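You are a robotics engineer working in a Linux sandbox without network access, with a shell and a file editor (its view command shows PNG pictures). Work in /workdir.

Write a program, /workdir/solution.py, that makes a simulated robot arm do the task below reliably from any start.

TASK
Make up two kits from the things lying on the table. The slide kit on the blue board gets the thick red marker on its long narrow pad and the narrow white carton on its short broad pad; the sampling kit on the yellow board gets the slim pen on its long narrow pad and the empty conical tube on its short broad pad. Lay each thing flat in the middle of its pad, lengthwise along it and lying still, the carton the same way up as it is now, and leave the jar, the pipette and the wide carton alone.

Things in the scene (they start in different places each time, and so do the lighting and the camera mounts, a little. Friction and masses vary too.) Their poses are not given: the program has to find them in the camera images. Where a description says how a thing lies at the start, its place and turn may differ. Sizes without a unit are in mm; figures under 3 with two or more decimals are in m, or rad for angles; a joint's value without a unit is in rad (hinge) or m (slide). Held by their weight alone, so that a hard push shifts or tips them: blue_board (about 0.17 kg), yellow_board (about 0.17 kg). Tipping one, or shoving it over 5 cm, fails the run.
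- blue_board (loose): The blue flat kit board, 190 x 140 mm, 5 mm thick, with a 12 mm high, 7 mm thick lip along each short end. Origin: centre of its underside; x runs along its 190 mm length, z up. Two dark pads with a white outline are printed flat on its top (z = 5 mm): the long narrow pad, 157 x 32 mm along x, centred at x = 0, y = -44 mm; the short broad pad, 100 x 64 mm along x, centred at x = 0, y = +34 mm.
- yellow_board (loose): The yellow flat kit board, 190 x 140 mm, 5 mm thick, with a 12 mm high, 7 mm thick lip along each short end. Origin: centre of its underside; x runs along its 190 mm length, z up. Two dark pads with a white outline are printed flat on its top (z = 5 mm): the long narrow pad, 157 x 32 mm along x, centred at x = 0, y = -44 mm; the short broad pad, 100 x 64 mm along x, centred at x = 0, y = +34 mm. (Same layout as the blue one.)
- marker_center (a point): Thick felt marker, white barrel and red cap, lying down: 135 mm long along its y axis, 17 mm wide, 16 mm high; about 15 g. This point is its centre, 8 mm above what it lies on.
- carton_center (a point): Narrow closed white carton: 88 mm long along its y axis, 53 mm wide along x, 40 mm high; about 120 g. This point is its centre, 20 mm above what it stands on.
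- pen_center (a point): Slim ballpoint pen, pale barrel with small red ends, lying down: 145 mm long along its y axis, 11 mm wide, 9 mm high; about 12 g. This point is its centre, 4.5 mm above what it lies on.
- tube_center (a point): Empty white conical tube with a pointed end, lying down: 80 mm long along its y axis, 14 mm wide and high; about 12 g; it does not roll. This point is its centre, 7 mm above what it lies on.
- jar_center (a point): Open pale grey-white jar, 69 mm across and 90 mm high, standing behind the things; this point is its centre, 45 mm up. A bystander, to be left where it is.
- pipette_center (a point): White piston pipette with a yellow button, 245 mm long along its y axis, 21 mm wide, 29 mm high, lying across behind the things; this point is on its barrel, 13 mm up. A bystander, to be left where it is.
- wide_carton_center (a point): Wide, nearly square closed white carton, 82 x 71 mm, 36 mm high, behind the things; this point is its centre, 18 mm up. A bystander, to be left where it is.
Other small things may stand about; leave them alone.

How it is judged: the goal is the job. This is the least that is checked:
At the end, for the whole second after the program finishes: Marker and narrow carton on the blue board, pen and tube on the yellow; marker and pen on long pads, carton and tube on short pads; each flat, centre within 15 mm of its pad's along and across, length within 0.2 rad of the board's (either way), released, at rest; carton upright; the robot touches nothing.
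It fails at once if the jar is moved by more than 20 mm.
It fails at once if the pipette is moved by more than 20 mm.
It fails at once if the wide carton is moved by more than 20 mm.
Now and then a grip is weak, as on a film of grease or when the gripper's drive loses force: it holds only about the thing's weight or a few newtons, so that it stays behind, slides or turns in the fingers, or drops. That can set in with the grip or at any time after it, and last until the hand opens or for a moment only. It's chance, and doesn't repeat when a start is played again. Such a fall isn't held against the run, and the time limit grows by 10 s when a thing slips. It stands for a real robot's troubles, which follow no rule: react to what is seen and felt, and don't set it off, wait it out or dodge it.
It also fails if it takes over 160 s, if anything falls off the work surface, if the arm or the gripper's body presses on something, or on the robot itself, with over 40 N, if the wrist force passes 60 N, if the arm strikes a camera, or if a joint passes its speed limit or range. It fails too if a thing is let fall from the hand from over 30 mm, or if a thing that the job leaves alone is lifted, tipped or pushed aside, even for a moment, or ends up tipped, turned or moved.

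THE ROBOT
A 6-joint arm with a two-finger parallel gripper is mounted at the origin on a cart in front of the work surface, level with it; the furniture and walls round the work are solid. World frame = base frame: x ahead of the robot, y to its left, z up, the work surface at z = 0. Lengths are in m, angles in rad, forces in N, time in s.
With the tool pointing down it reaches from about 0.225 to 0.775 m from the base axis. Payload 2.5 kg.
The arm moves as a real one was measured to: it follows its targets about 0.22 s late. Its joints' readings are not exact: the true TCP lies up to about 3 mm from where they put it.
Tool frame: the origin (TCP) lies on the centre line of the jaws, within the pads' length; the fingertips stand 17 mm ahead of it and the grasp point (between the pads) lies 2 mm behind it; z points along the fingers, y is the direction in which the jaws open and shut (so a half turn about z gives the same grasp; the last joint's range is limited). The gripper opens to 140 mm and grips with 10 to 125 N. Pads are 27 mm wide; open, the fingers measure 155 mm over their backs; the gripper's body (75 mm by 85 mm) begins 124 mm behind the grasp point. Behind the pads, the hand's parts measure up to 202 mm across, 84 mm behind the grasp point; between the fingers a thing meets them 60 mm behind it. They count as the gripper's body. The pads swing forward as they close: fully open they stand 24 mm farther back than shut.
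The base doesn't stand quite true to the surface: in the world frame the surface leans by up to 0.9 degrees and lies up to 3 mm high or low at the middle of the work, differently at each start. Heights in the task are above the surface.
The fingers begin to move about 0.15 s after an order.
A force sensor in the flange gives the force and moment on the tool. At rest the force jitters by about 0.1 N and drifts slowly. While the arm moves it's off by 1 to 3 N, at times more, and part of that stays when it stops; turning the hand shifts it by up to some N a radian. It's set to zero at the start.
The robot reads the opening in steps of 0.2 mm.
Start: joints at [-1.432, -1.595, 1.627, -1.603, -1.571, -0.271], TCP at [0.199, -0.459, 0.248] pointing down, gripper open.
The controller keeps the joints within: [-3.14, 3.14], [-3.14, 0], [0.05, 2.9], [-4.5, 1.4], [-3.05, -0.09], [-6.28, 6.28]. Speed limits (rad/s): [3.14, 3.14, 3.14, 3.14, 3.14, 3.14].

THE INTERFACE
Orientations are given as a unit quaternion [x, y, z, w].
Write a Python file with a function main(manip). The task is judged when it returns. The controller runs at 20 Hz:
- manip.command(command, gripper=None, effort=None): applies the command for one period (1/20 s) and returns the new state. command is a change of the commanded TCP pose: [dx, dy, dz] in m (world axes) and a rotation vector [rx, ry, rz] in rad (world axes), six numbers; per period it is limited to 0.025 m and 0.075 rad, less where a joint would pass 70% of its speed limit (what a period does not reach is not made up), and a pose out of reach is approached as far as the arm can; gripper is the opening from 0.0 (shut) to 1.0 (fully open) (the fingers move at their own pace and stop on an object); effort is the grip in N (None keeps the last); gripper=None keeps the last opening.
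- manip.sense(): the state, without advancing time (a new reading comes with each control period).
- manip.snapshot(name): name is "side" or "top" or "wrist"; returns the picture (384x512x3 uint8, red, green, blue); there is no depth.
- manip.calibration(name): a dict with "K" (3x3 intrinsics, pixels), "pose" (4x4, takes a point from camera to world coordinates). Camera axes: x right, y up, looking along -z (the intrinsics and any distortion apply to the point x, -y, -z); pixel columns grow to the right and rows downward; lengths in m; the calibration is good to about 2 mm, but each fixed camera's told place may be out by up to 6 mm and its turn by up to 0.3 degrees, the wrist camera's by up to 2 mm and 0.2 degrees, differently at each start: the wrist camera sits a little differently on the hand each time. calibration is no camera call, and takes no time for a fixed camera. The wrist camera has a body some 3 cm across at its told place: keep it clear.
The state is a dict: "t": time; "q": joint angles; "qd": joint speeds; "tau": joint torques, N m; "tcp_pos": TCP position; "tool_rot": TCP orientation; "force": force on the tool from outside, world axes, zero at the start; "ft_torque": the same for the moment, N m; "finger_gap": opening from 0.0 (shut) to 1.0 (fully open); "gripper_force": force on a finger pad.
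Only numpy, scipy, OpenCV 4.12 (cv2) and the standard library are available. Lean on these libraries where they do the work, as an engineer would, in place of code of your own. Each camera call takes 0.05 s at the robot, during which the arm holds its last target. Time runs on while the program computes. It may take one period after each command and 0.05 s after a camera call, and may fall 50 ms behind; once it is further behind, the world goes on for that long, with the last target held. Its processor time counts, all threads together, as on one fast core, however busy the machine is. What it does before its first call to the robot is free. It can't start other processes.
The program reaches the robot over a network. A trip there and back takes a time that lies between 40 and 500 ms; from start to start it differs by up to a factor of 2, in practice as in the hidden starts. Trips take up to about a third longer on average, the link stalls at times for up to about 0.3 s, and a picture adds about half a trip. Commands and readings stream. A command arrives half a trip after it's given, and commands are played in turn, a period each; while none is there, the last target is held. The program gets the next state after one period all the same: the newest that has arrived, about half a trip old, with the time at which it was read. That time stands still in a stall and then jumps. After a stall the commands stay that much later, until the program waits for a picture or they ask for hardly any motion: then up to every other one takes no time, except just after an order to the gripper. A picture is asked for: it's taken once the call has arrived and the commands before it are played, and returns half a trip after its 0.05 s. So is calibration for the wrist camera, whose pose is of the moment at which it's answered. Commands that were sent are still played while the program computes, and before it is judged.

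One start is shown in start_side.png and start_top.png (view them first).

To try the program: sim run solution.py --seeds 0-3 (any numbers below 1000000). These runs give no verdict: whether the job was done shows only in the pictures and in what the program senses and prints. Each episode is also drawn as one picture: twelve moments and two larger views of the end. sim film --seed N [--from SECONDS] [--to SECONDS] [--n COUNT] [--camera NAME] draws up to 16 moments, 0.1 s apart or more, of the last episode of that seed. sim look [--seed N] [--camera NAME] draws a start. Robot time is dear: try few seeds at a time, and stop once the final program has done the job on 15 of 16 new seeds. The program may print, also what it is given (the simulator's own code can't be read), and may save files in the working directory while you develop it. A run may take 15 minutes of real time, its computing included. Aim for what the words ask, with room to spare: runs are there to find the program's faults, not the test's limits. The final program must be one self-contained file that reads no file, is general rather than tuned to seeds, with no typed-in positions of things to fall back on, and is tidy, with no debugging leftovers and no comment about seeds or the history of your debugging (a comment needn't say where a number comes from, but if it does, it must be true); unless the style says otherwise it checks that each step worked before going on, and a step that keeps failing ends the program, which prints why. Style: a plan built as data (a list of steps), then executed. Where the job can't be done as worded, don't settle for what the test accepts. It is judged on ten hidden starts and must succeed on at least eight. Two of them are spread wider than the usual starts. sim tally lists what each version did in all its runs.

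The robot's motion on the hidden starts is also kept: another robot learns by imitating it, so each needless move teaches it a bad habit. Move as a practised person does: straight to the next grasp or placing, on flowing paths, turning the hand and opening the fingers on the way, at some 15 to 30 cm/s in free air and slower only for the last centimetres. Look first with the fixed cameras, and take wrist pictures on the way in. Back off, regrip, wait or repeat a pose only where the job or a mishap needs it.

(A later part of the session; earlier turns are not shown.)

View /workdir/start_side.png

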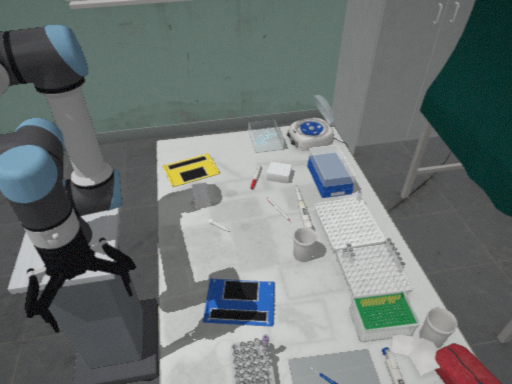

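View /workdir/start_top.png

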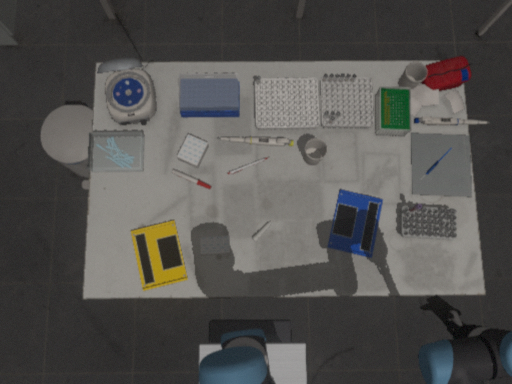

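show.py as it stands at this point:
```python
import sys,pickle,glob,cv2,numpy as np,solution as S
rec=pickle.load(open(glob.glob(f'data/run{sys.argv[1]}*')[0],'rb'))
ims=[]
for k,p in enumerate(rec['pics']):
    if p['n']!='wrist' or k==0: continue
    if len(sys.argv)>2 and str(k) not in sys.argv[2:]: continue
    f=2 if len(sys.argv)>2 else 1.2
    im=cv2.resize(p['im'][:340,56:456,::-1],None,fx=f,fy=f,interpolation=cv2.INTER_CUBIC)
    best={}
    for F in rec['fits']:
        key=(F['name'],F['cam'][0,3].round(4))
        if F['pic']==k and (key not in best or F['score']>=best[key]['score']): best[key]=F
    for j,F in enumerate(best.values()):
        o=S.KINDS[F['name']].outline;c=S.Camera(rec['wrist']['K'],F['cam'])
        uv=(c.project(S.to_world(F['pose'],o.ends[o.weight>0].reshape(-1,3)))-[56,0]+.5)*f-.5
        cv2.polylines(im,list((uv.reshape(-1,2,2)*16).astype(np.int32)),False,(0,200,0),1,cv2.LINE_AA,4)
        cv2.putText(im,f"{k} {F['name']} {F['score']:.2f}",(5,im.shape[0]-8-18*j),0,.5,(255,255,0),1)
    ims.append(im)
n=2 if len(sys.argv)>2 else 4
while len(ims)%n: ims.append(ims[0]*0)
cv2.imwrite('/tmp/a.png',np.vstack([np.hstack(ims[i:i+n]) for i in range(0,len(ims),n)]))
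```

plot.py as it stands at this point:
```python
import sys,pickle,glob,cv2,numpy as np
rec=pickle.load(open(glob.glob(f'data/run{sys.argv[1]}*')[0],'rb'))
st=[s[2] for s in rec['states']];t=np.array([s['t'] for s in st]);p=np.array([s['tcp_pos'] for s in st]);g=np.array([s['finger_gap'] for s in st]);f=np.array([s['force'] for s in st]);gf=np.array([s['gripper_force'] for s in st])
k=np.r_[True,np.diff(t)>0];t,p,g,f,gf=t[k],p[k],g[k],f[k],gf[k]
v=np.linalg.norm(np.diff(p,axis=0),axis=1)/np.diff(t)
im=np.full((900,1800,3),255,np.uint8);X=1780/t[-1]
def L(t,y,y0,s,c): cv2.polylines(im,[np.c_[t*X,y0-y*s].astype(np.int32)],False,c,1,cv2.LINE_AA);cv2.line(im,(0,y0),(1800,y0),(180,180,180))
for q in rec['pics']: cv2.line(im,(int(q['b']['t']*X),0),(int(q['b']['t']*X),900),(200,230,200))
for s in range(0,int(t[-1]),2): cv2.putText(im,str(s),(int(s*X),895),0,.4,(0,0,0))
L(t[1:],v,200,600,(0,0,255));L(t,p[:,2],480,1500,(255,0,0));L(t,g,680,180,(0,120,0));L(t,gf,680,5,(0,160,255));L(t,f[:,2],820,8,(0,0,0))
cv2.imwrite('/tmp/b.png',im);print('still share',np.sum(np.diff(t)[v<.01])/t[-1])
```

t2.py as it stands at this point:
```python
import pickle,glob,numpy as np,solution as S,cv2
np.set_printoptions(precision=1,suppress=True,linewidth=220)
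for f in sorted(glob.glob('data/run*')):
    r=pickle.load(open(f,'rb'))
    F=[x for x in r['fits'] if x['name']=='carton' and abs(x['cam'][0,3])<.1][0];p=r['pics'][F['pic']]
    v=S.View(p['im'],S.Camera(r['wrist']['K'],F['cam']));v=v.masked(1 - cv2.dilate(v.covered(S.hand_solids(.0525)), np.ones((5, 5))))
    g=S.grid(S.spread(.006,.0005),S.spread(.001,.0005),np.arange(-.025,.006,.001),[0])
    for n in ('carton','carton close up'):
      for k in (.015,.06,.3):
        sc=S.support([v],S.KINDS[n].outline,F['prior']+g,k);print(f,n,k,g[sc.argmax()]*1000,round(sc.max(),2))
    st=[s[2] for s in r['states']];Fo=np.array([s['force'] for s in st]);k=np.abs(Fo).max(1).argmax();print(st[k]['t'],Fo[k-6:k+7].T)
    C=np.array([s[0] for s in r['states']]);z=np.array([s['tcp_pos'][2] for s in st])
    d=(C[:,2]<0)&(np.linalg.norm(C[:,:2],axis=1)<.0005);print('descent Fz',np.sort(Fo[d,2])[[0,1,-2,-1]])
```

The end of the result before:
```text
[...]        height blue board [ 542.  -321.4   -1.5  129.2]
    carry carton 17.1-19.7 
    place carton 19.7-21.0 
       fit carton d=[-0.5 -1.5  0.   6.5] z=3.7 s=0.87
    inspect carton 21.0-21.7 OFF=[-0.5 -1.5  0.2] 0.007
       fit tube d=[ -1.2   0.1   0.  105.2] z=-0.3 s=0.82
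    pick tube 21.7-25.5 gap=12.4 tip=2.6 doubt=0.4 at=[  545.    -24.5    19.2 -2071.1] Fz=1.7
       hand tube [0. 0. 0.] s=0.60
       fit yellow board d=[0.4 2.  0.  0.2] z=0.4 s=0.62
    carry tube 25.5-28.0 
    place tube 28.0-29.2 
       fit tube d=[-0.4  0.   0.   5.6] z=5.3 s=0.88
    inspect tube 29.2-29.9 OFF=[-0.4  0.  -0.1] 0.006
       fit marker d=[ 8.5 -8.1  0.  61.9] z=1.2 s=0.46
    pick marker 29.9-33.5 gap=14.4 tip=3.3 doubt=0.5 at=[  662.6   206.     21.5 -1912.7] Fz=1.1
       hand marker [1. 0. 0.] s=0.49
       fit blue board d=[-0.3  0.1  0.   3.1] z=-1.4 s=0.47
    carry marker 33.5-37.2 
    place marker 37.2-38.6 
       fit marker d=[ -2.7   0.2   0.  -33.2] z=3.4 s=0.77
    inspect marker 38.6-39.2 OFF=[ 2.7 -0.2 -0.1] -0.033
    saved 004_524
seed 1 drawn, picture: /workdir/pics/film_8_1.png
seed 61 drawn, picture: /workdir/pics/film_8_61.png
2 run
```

```bash
cd /workdir; python3 -c "
import cv2,numpy as np
r=[]
for s,f in ((1,'film_8_1'),(61,'film_8_61')):
    a=cv2.imread(f'pics/{f}.png')[675:,600:];b=cv2.resize(cv2.imread(f'looks/top_{s}.png'),(600,450))
    r.append(np.hstack([cv2.resize(i[100:330,130:470],None,fx=2.4,fy=2.4,interpolation=cv2.INTER_CUBIC) for i in (cv2.convertScaleAbs(b,alpha=1.5),a)]))
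cv2.imwrite('/tmp/c.png',np.vstack(r))"; python3 show.py 004; python3 plot.py 004; sim film --seed 61 --from 6.6 --to 9.6 --n 12 --camera wrist
```

View /tmp/c.png

View /tmp/a.png

View /tmp/b.png

```text
still share 0.20066794393667292
picture: /workdir/pics/part_2_61.png
```

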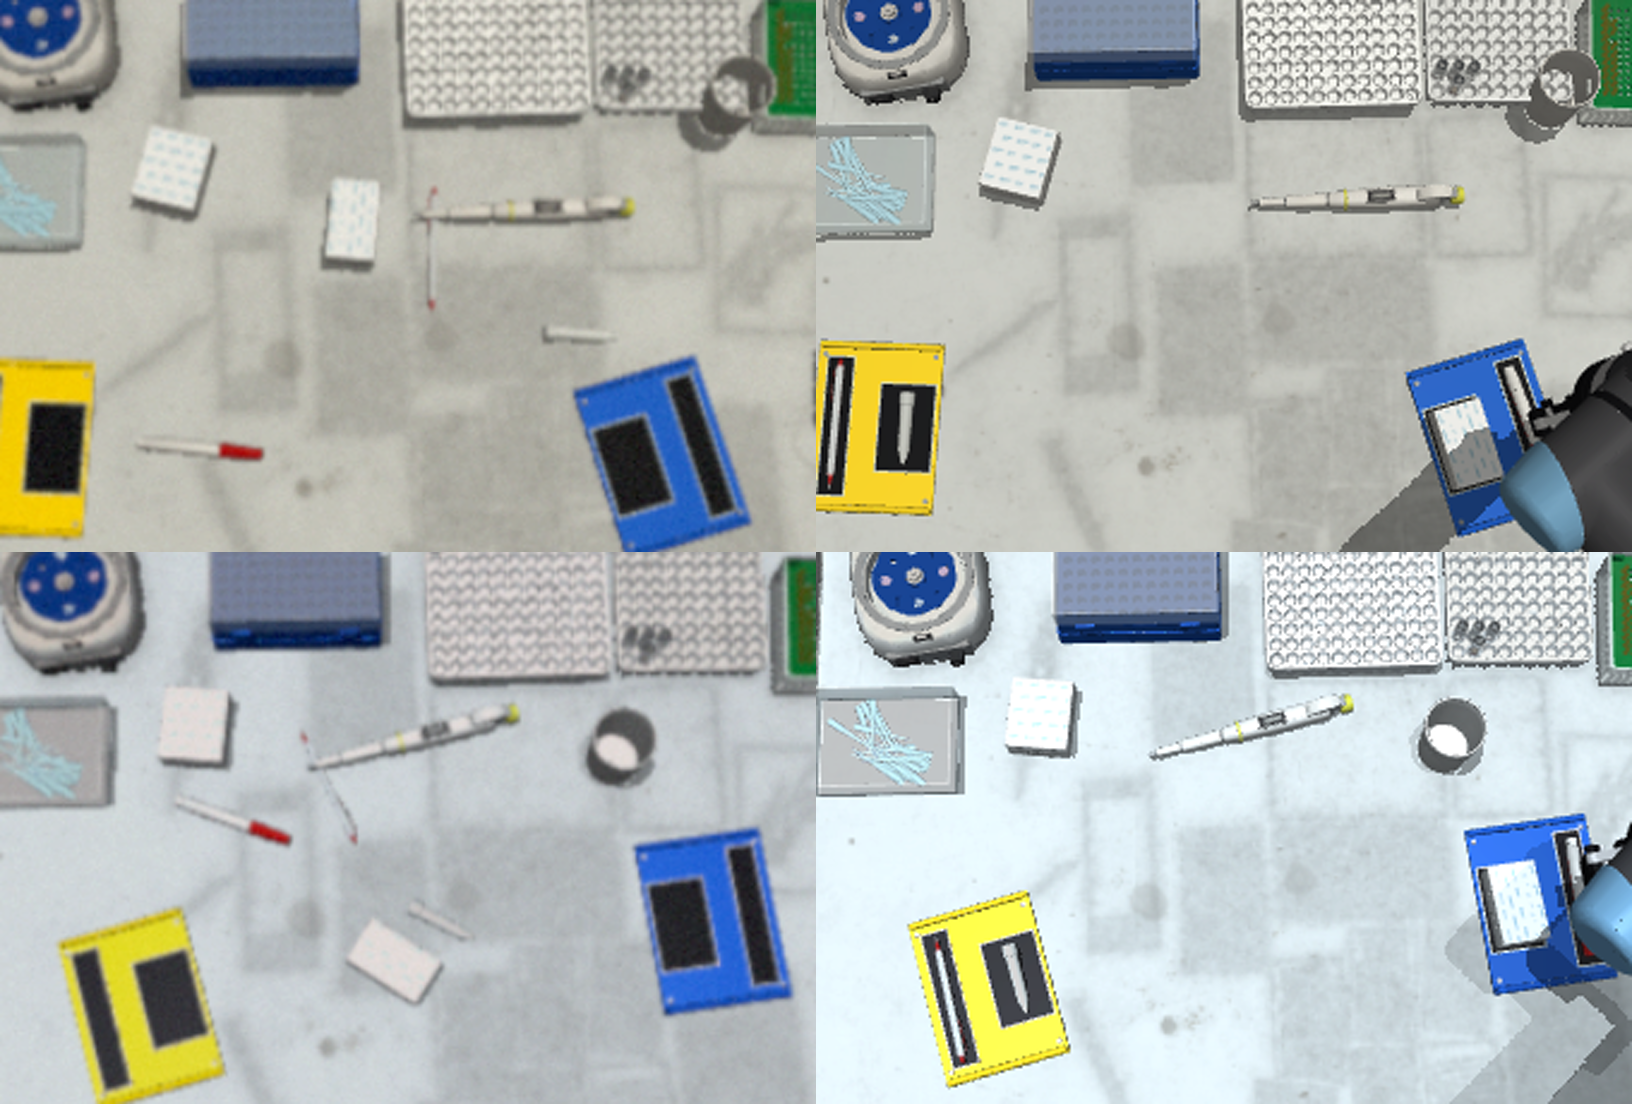

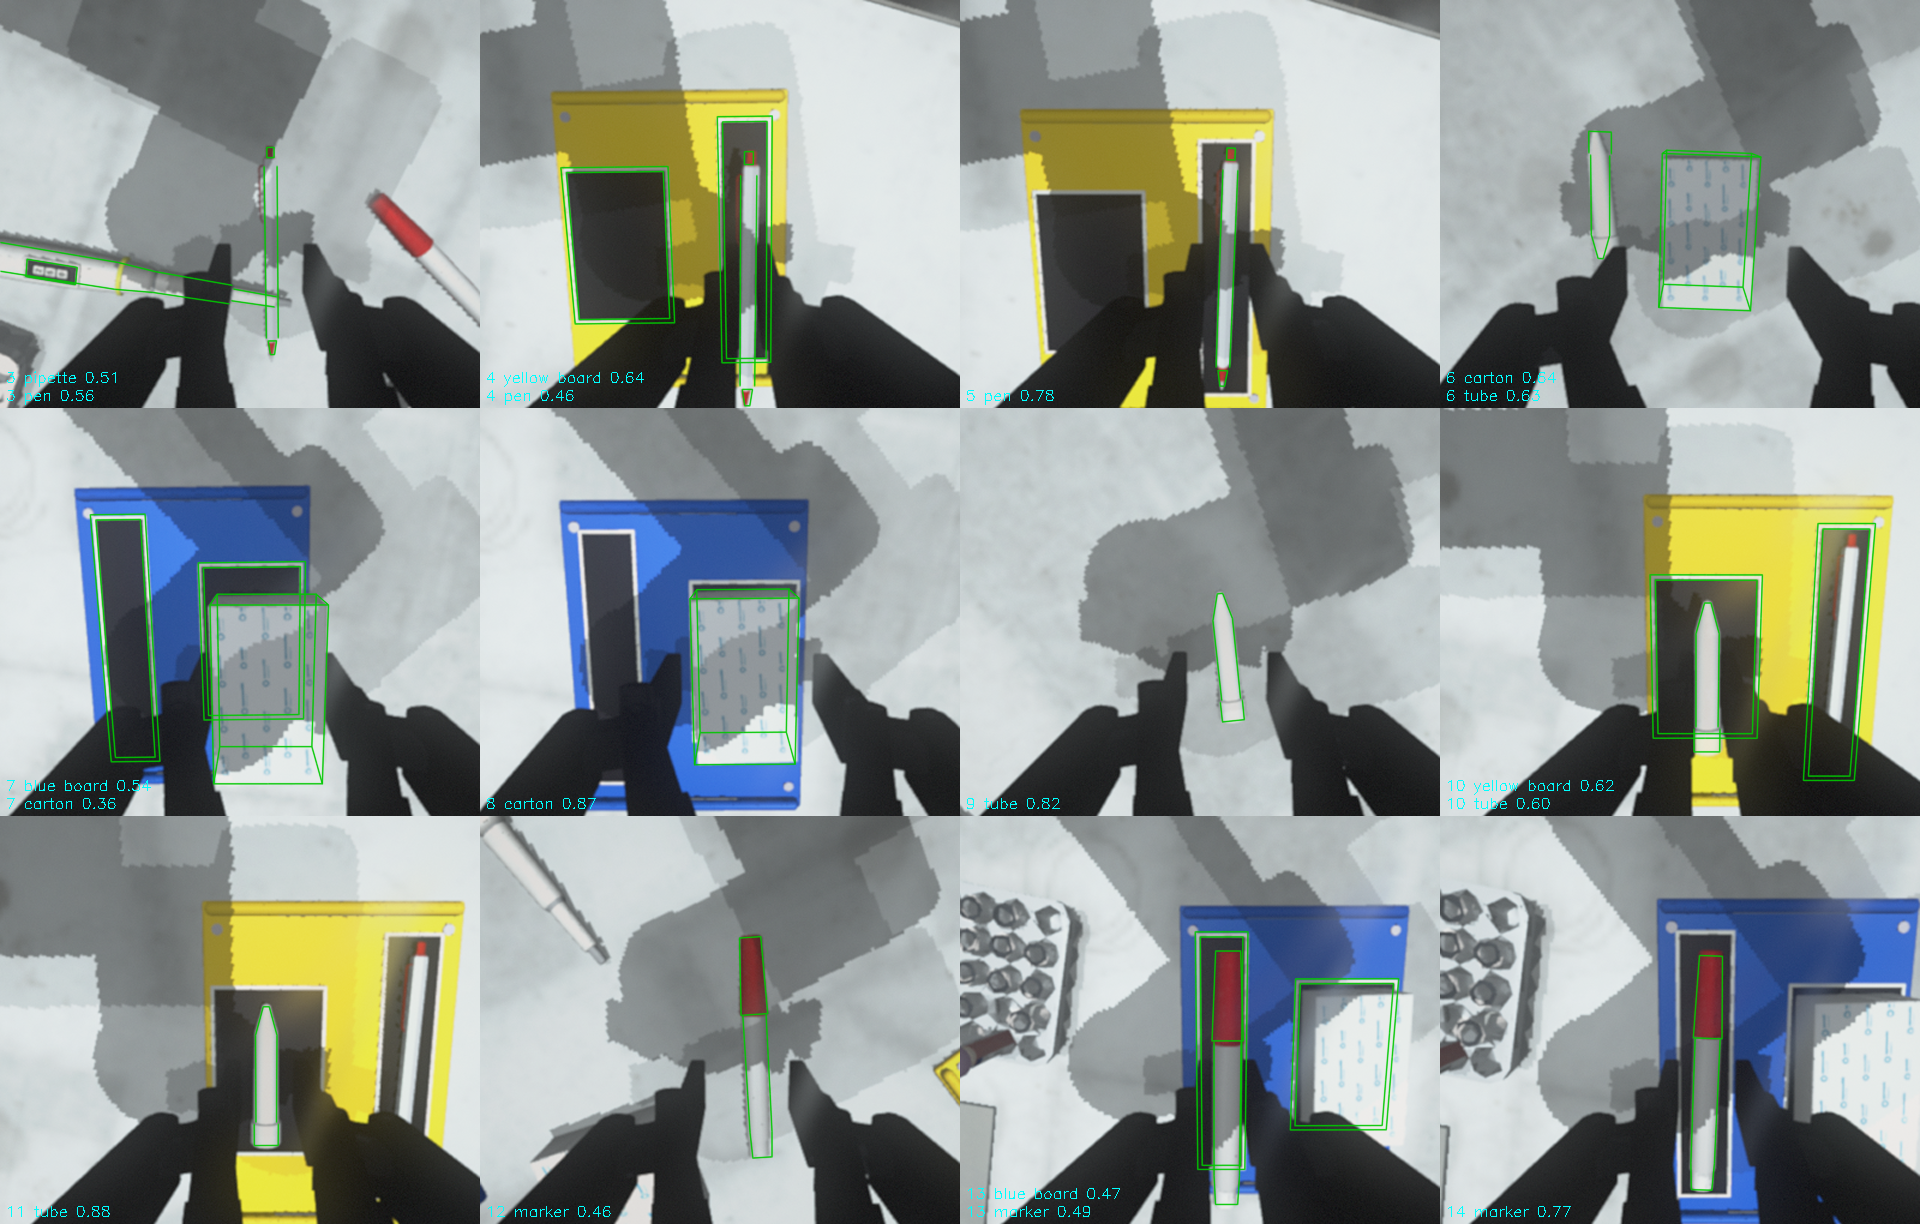

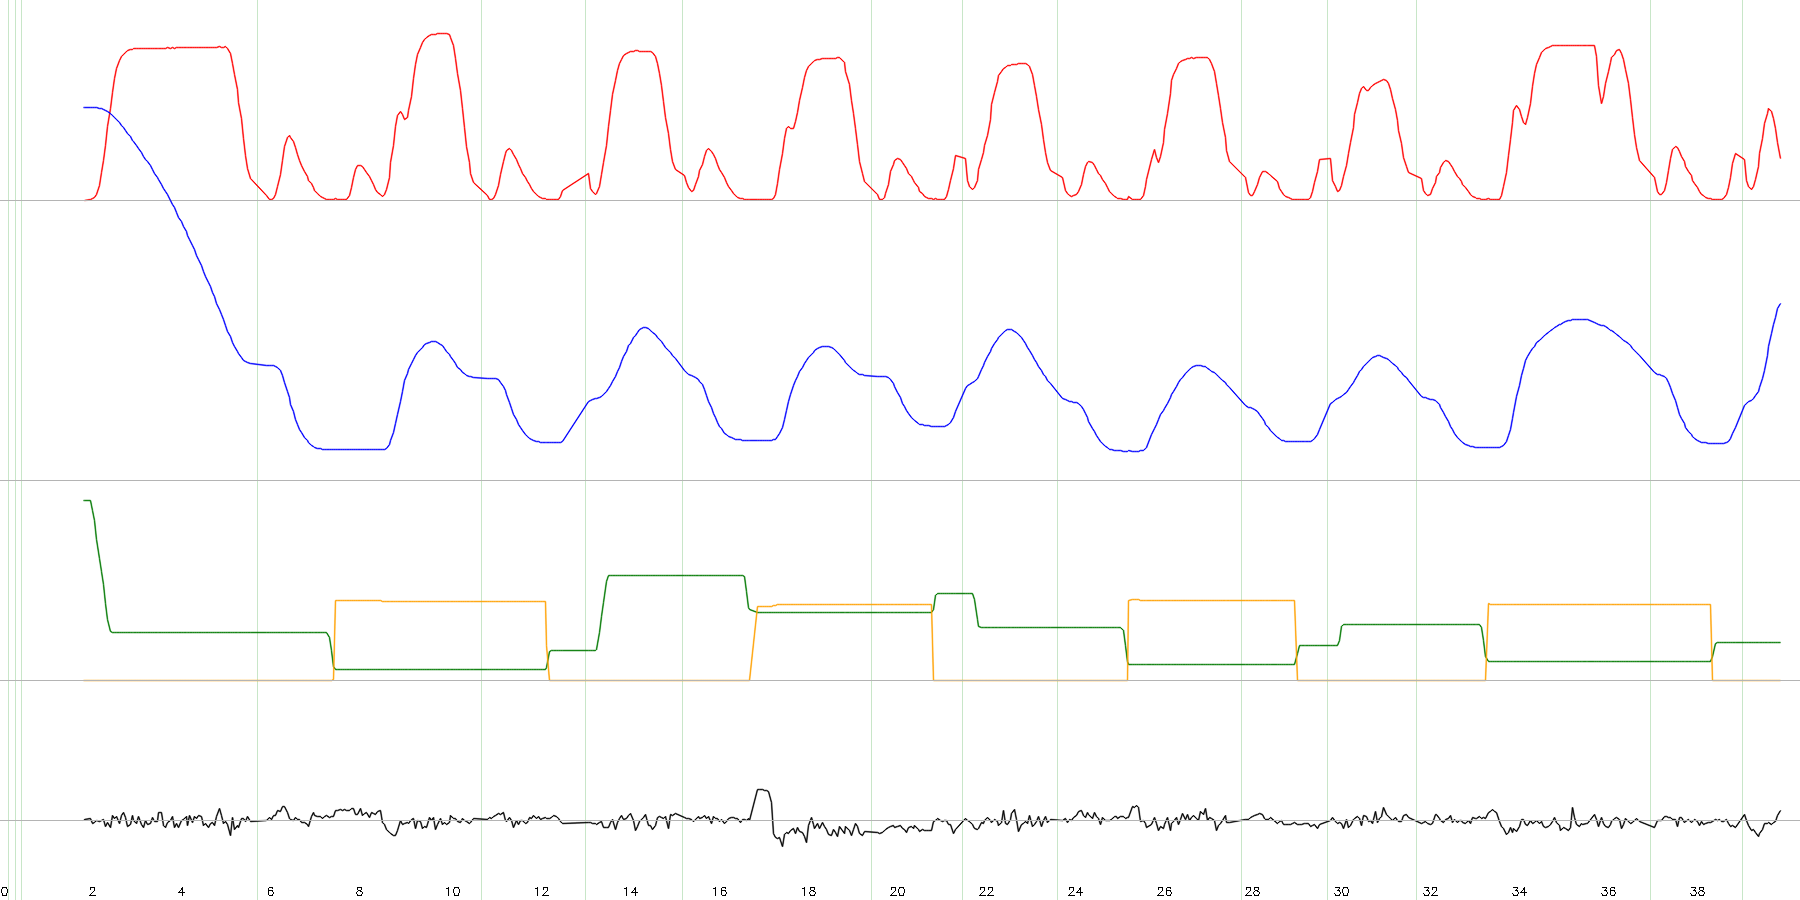

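```bash
cd /workdir; cat > t2.py <<'E'
import pickle,glob,numpy as np,solution as S,cv2,time
np.set_printoptions(precision=1,suppress=True,linewidth=220)
def view(r,F):
    p=r['pics'][F['pic']];v=S.View(p['im'],S.Camera(r['wrist']['K'],r['mount']));v=v.masked(1 - cv2.dilate(v.covered(S.hand_solids(p['b']['finger_gap']*.14)), np.ones((5, 5))))
    v.camera=S.Camera(r['wrist']['K'],F['cam']);return v
for f in sorted(glob.glob('data/run*')):
    r=pickle.load(open(f,'rb'));o=[]
    for n in ('carton','pen','marker','tube'):
        Fs={x['pic']:x for x in r['fits'] if x['name']==n and abs(x['cam'][0,3])>.1};Fs=list(Fs.values())
        for F in (Fs[-2],Fs[-1]):
            p=F['pose'].copy()
            if F is Fs[0]: p[2]=r['poses'][n][2]*0+p[2]
            q=S.fit_height(view(r,F),S.close_up(n),p);o.append(f"{n} {p[2]*1000:5.1f}{(q[2]-p[2])*1000:+5.1f}")
    print(f[8:11],' | '.join(o))
# false matches
from collections import defaultdict
D=defaultdict(list)
for f in sorted(glob.glob('data/run*')):
    r=pickle.load(open(f,'rb'))
    for F in {x['pic']:x for x in r['fits'] if abs(x['cam'][0,3])>.1 and x['name'] in S.KITS}.values():
        v=view(r,F).without({F['name']:F['pose']},.003)
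        for n in ('tube','carton'):
            try: p=S.search([v],n,F['pose'][:2]+np.array([[-.15],[.15]]),F['pose'][2])[0][0]
            except S.Failure: continue
            p,sc=S.fit_near(v,n,p,.008,.005,.08,n=='tube');D[n].append((round(float(sc),2),f[8:11],F['pic']))
for n in D: print(n,sorted(D[n])[::-1][:30])
E
python3 t2.py
```

```text
000 carton   3.6 -5.7 | carton   3.1 +1.0 | pen   0.0 +1.9 | pen  10.6 +2.6 | marker  -1.3 +3.9 | marker   2.2 +5.7 | tube   0.9-11.9 | tube   9.8 -4.3
001 carton   0.0 -5.5 | carton   1.6 -0.7 | pen  -1.8 +2.8 | pen   5.9 +3.1 | marker   0.5 +5.8 | marker   1.5 +7.5 | tube   2.5 +7.7 | tube   5.2+12.1
002 carton   0.0 -3.5 | carton   9.0 +0.1 | pen   2.8 +0.0 | pen   3.4 +0.4 | marker  -0.6+10.1 | marker   8.4 +7.3 | tube   1.4-12.3 | tube   2.7+11.0
003 carton   2.3 -5.6 | carton  10.4 +0.9 | pen   0.0 +2.0 | pen   9.1 +1.6 | marker   4.2 +0.7 | marker  10.2 +4.4 | tube   3.6 -7.7 | tube   8.9 +3.3
004 carton   0.5 -7.6 | carton   3.7 +7.3 | pen   0.0 +1.1 | pen   5.3 -5.0 | marker   1.2 +9.5 | marker   3.4 +6.2 | tube  -0.3 +4.6 | tube   5.3 +8.7
005 carton   2.4 -4.0 | carton  10.4 +0.5 | pen   0.0 +2.1 | pen   8.8 +2.4 | marker   4.0 -0.4 | marker  10.4 +4.6 | tube   3.8-11.6 | tube   8.6 +2.5
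tube [(0.78, '004', 6), (0.78, '001', 12), (0.73, '001', 6), (0.72, '004', 14), (0.72, '003', 11), (0.72, '000', 3), (0.71, '005', 11), (0.71, '005', 3), (0.71, '004', 12), (0.71, '003', 3), (0.71, '002', 12), (0.67, '002', 14), (0.67, '001', 9), (0.67, '000', 14), (0.65, '001', 5), (0.64, '005', 6), (0.63, '004', 11), (0.63, '001', 11), (0.63, '000', 11), (0.62, '003', 6), (0.62, '000', 8), (0.61, '004', 3), (0.61, '001', 14), (0.6, '004', 8), (0.59, '004', 5), (0.59, '003', 12), (0.59, '001', 8), (0.59, '000', 5), (0.58, '000', 6), (0.57, '005', 8)]
carton [(0.81, '005', 3), (0.81, '003', 3), (0.58, '000', 11), (0.57, '005', 14), (0.57, '001', 8), (0.56, '004', 11), (0.56, '003', 14), (0.56, '000', 6), (0.55, '002', 11), (0.52, '004', 14), (0.51, '005', 9), (0.51, '002', 5), (0.51, '000', 8), (0.49, '001', 5), (0.47, '004', 8), (0.47, '004', 3), (0.47, '003', 11), (0.46, '003', 9), (0.45, '005', 11), (0.45, '005', 6), (0.45, '003', 6), (0.44, '004', 5), (0.42, '001', 9), (0.42, '001', 3), (0.41, '002', 14), (0.4, '002', 6), (0.4, '001', 14), (0.39, '000', 5), (0.37, '001', 11), (0.36, '001', 12)]
```

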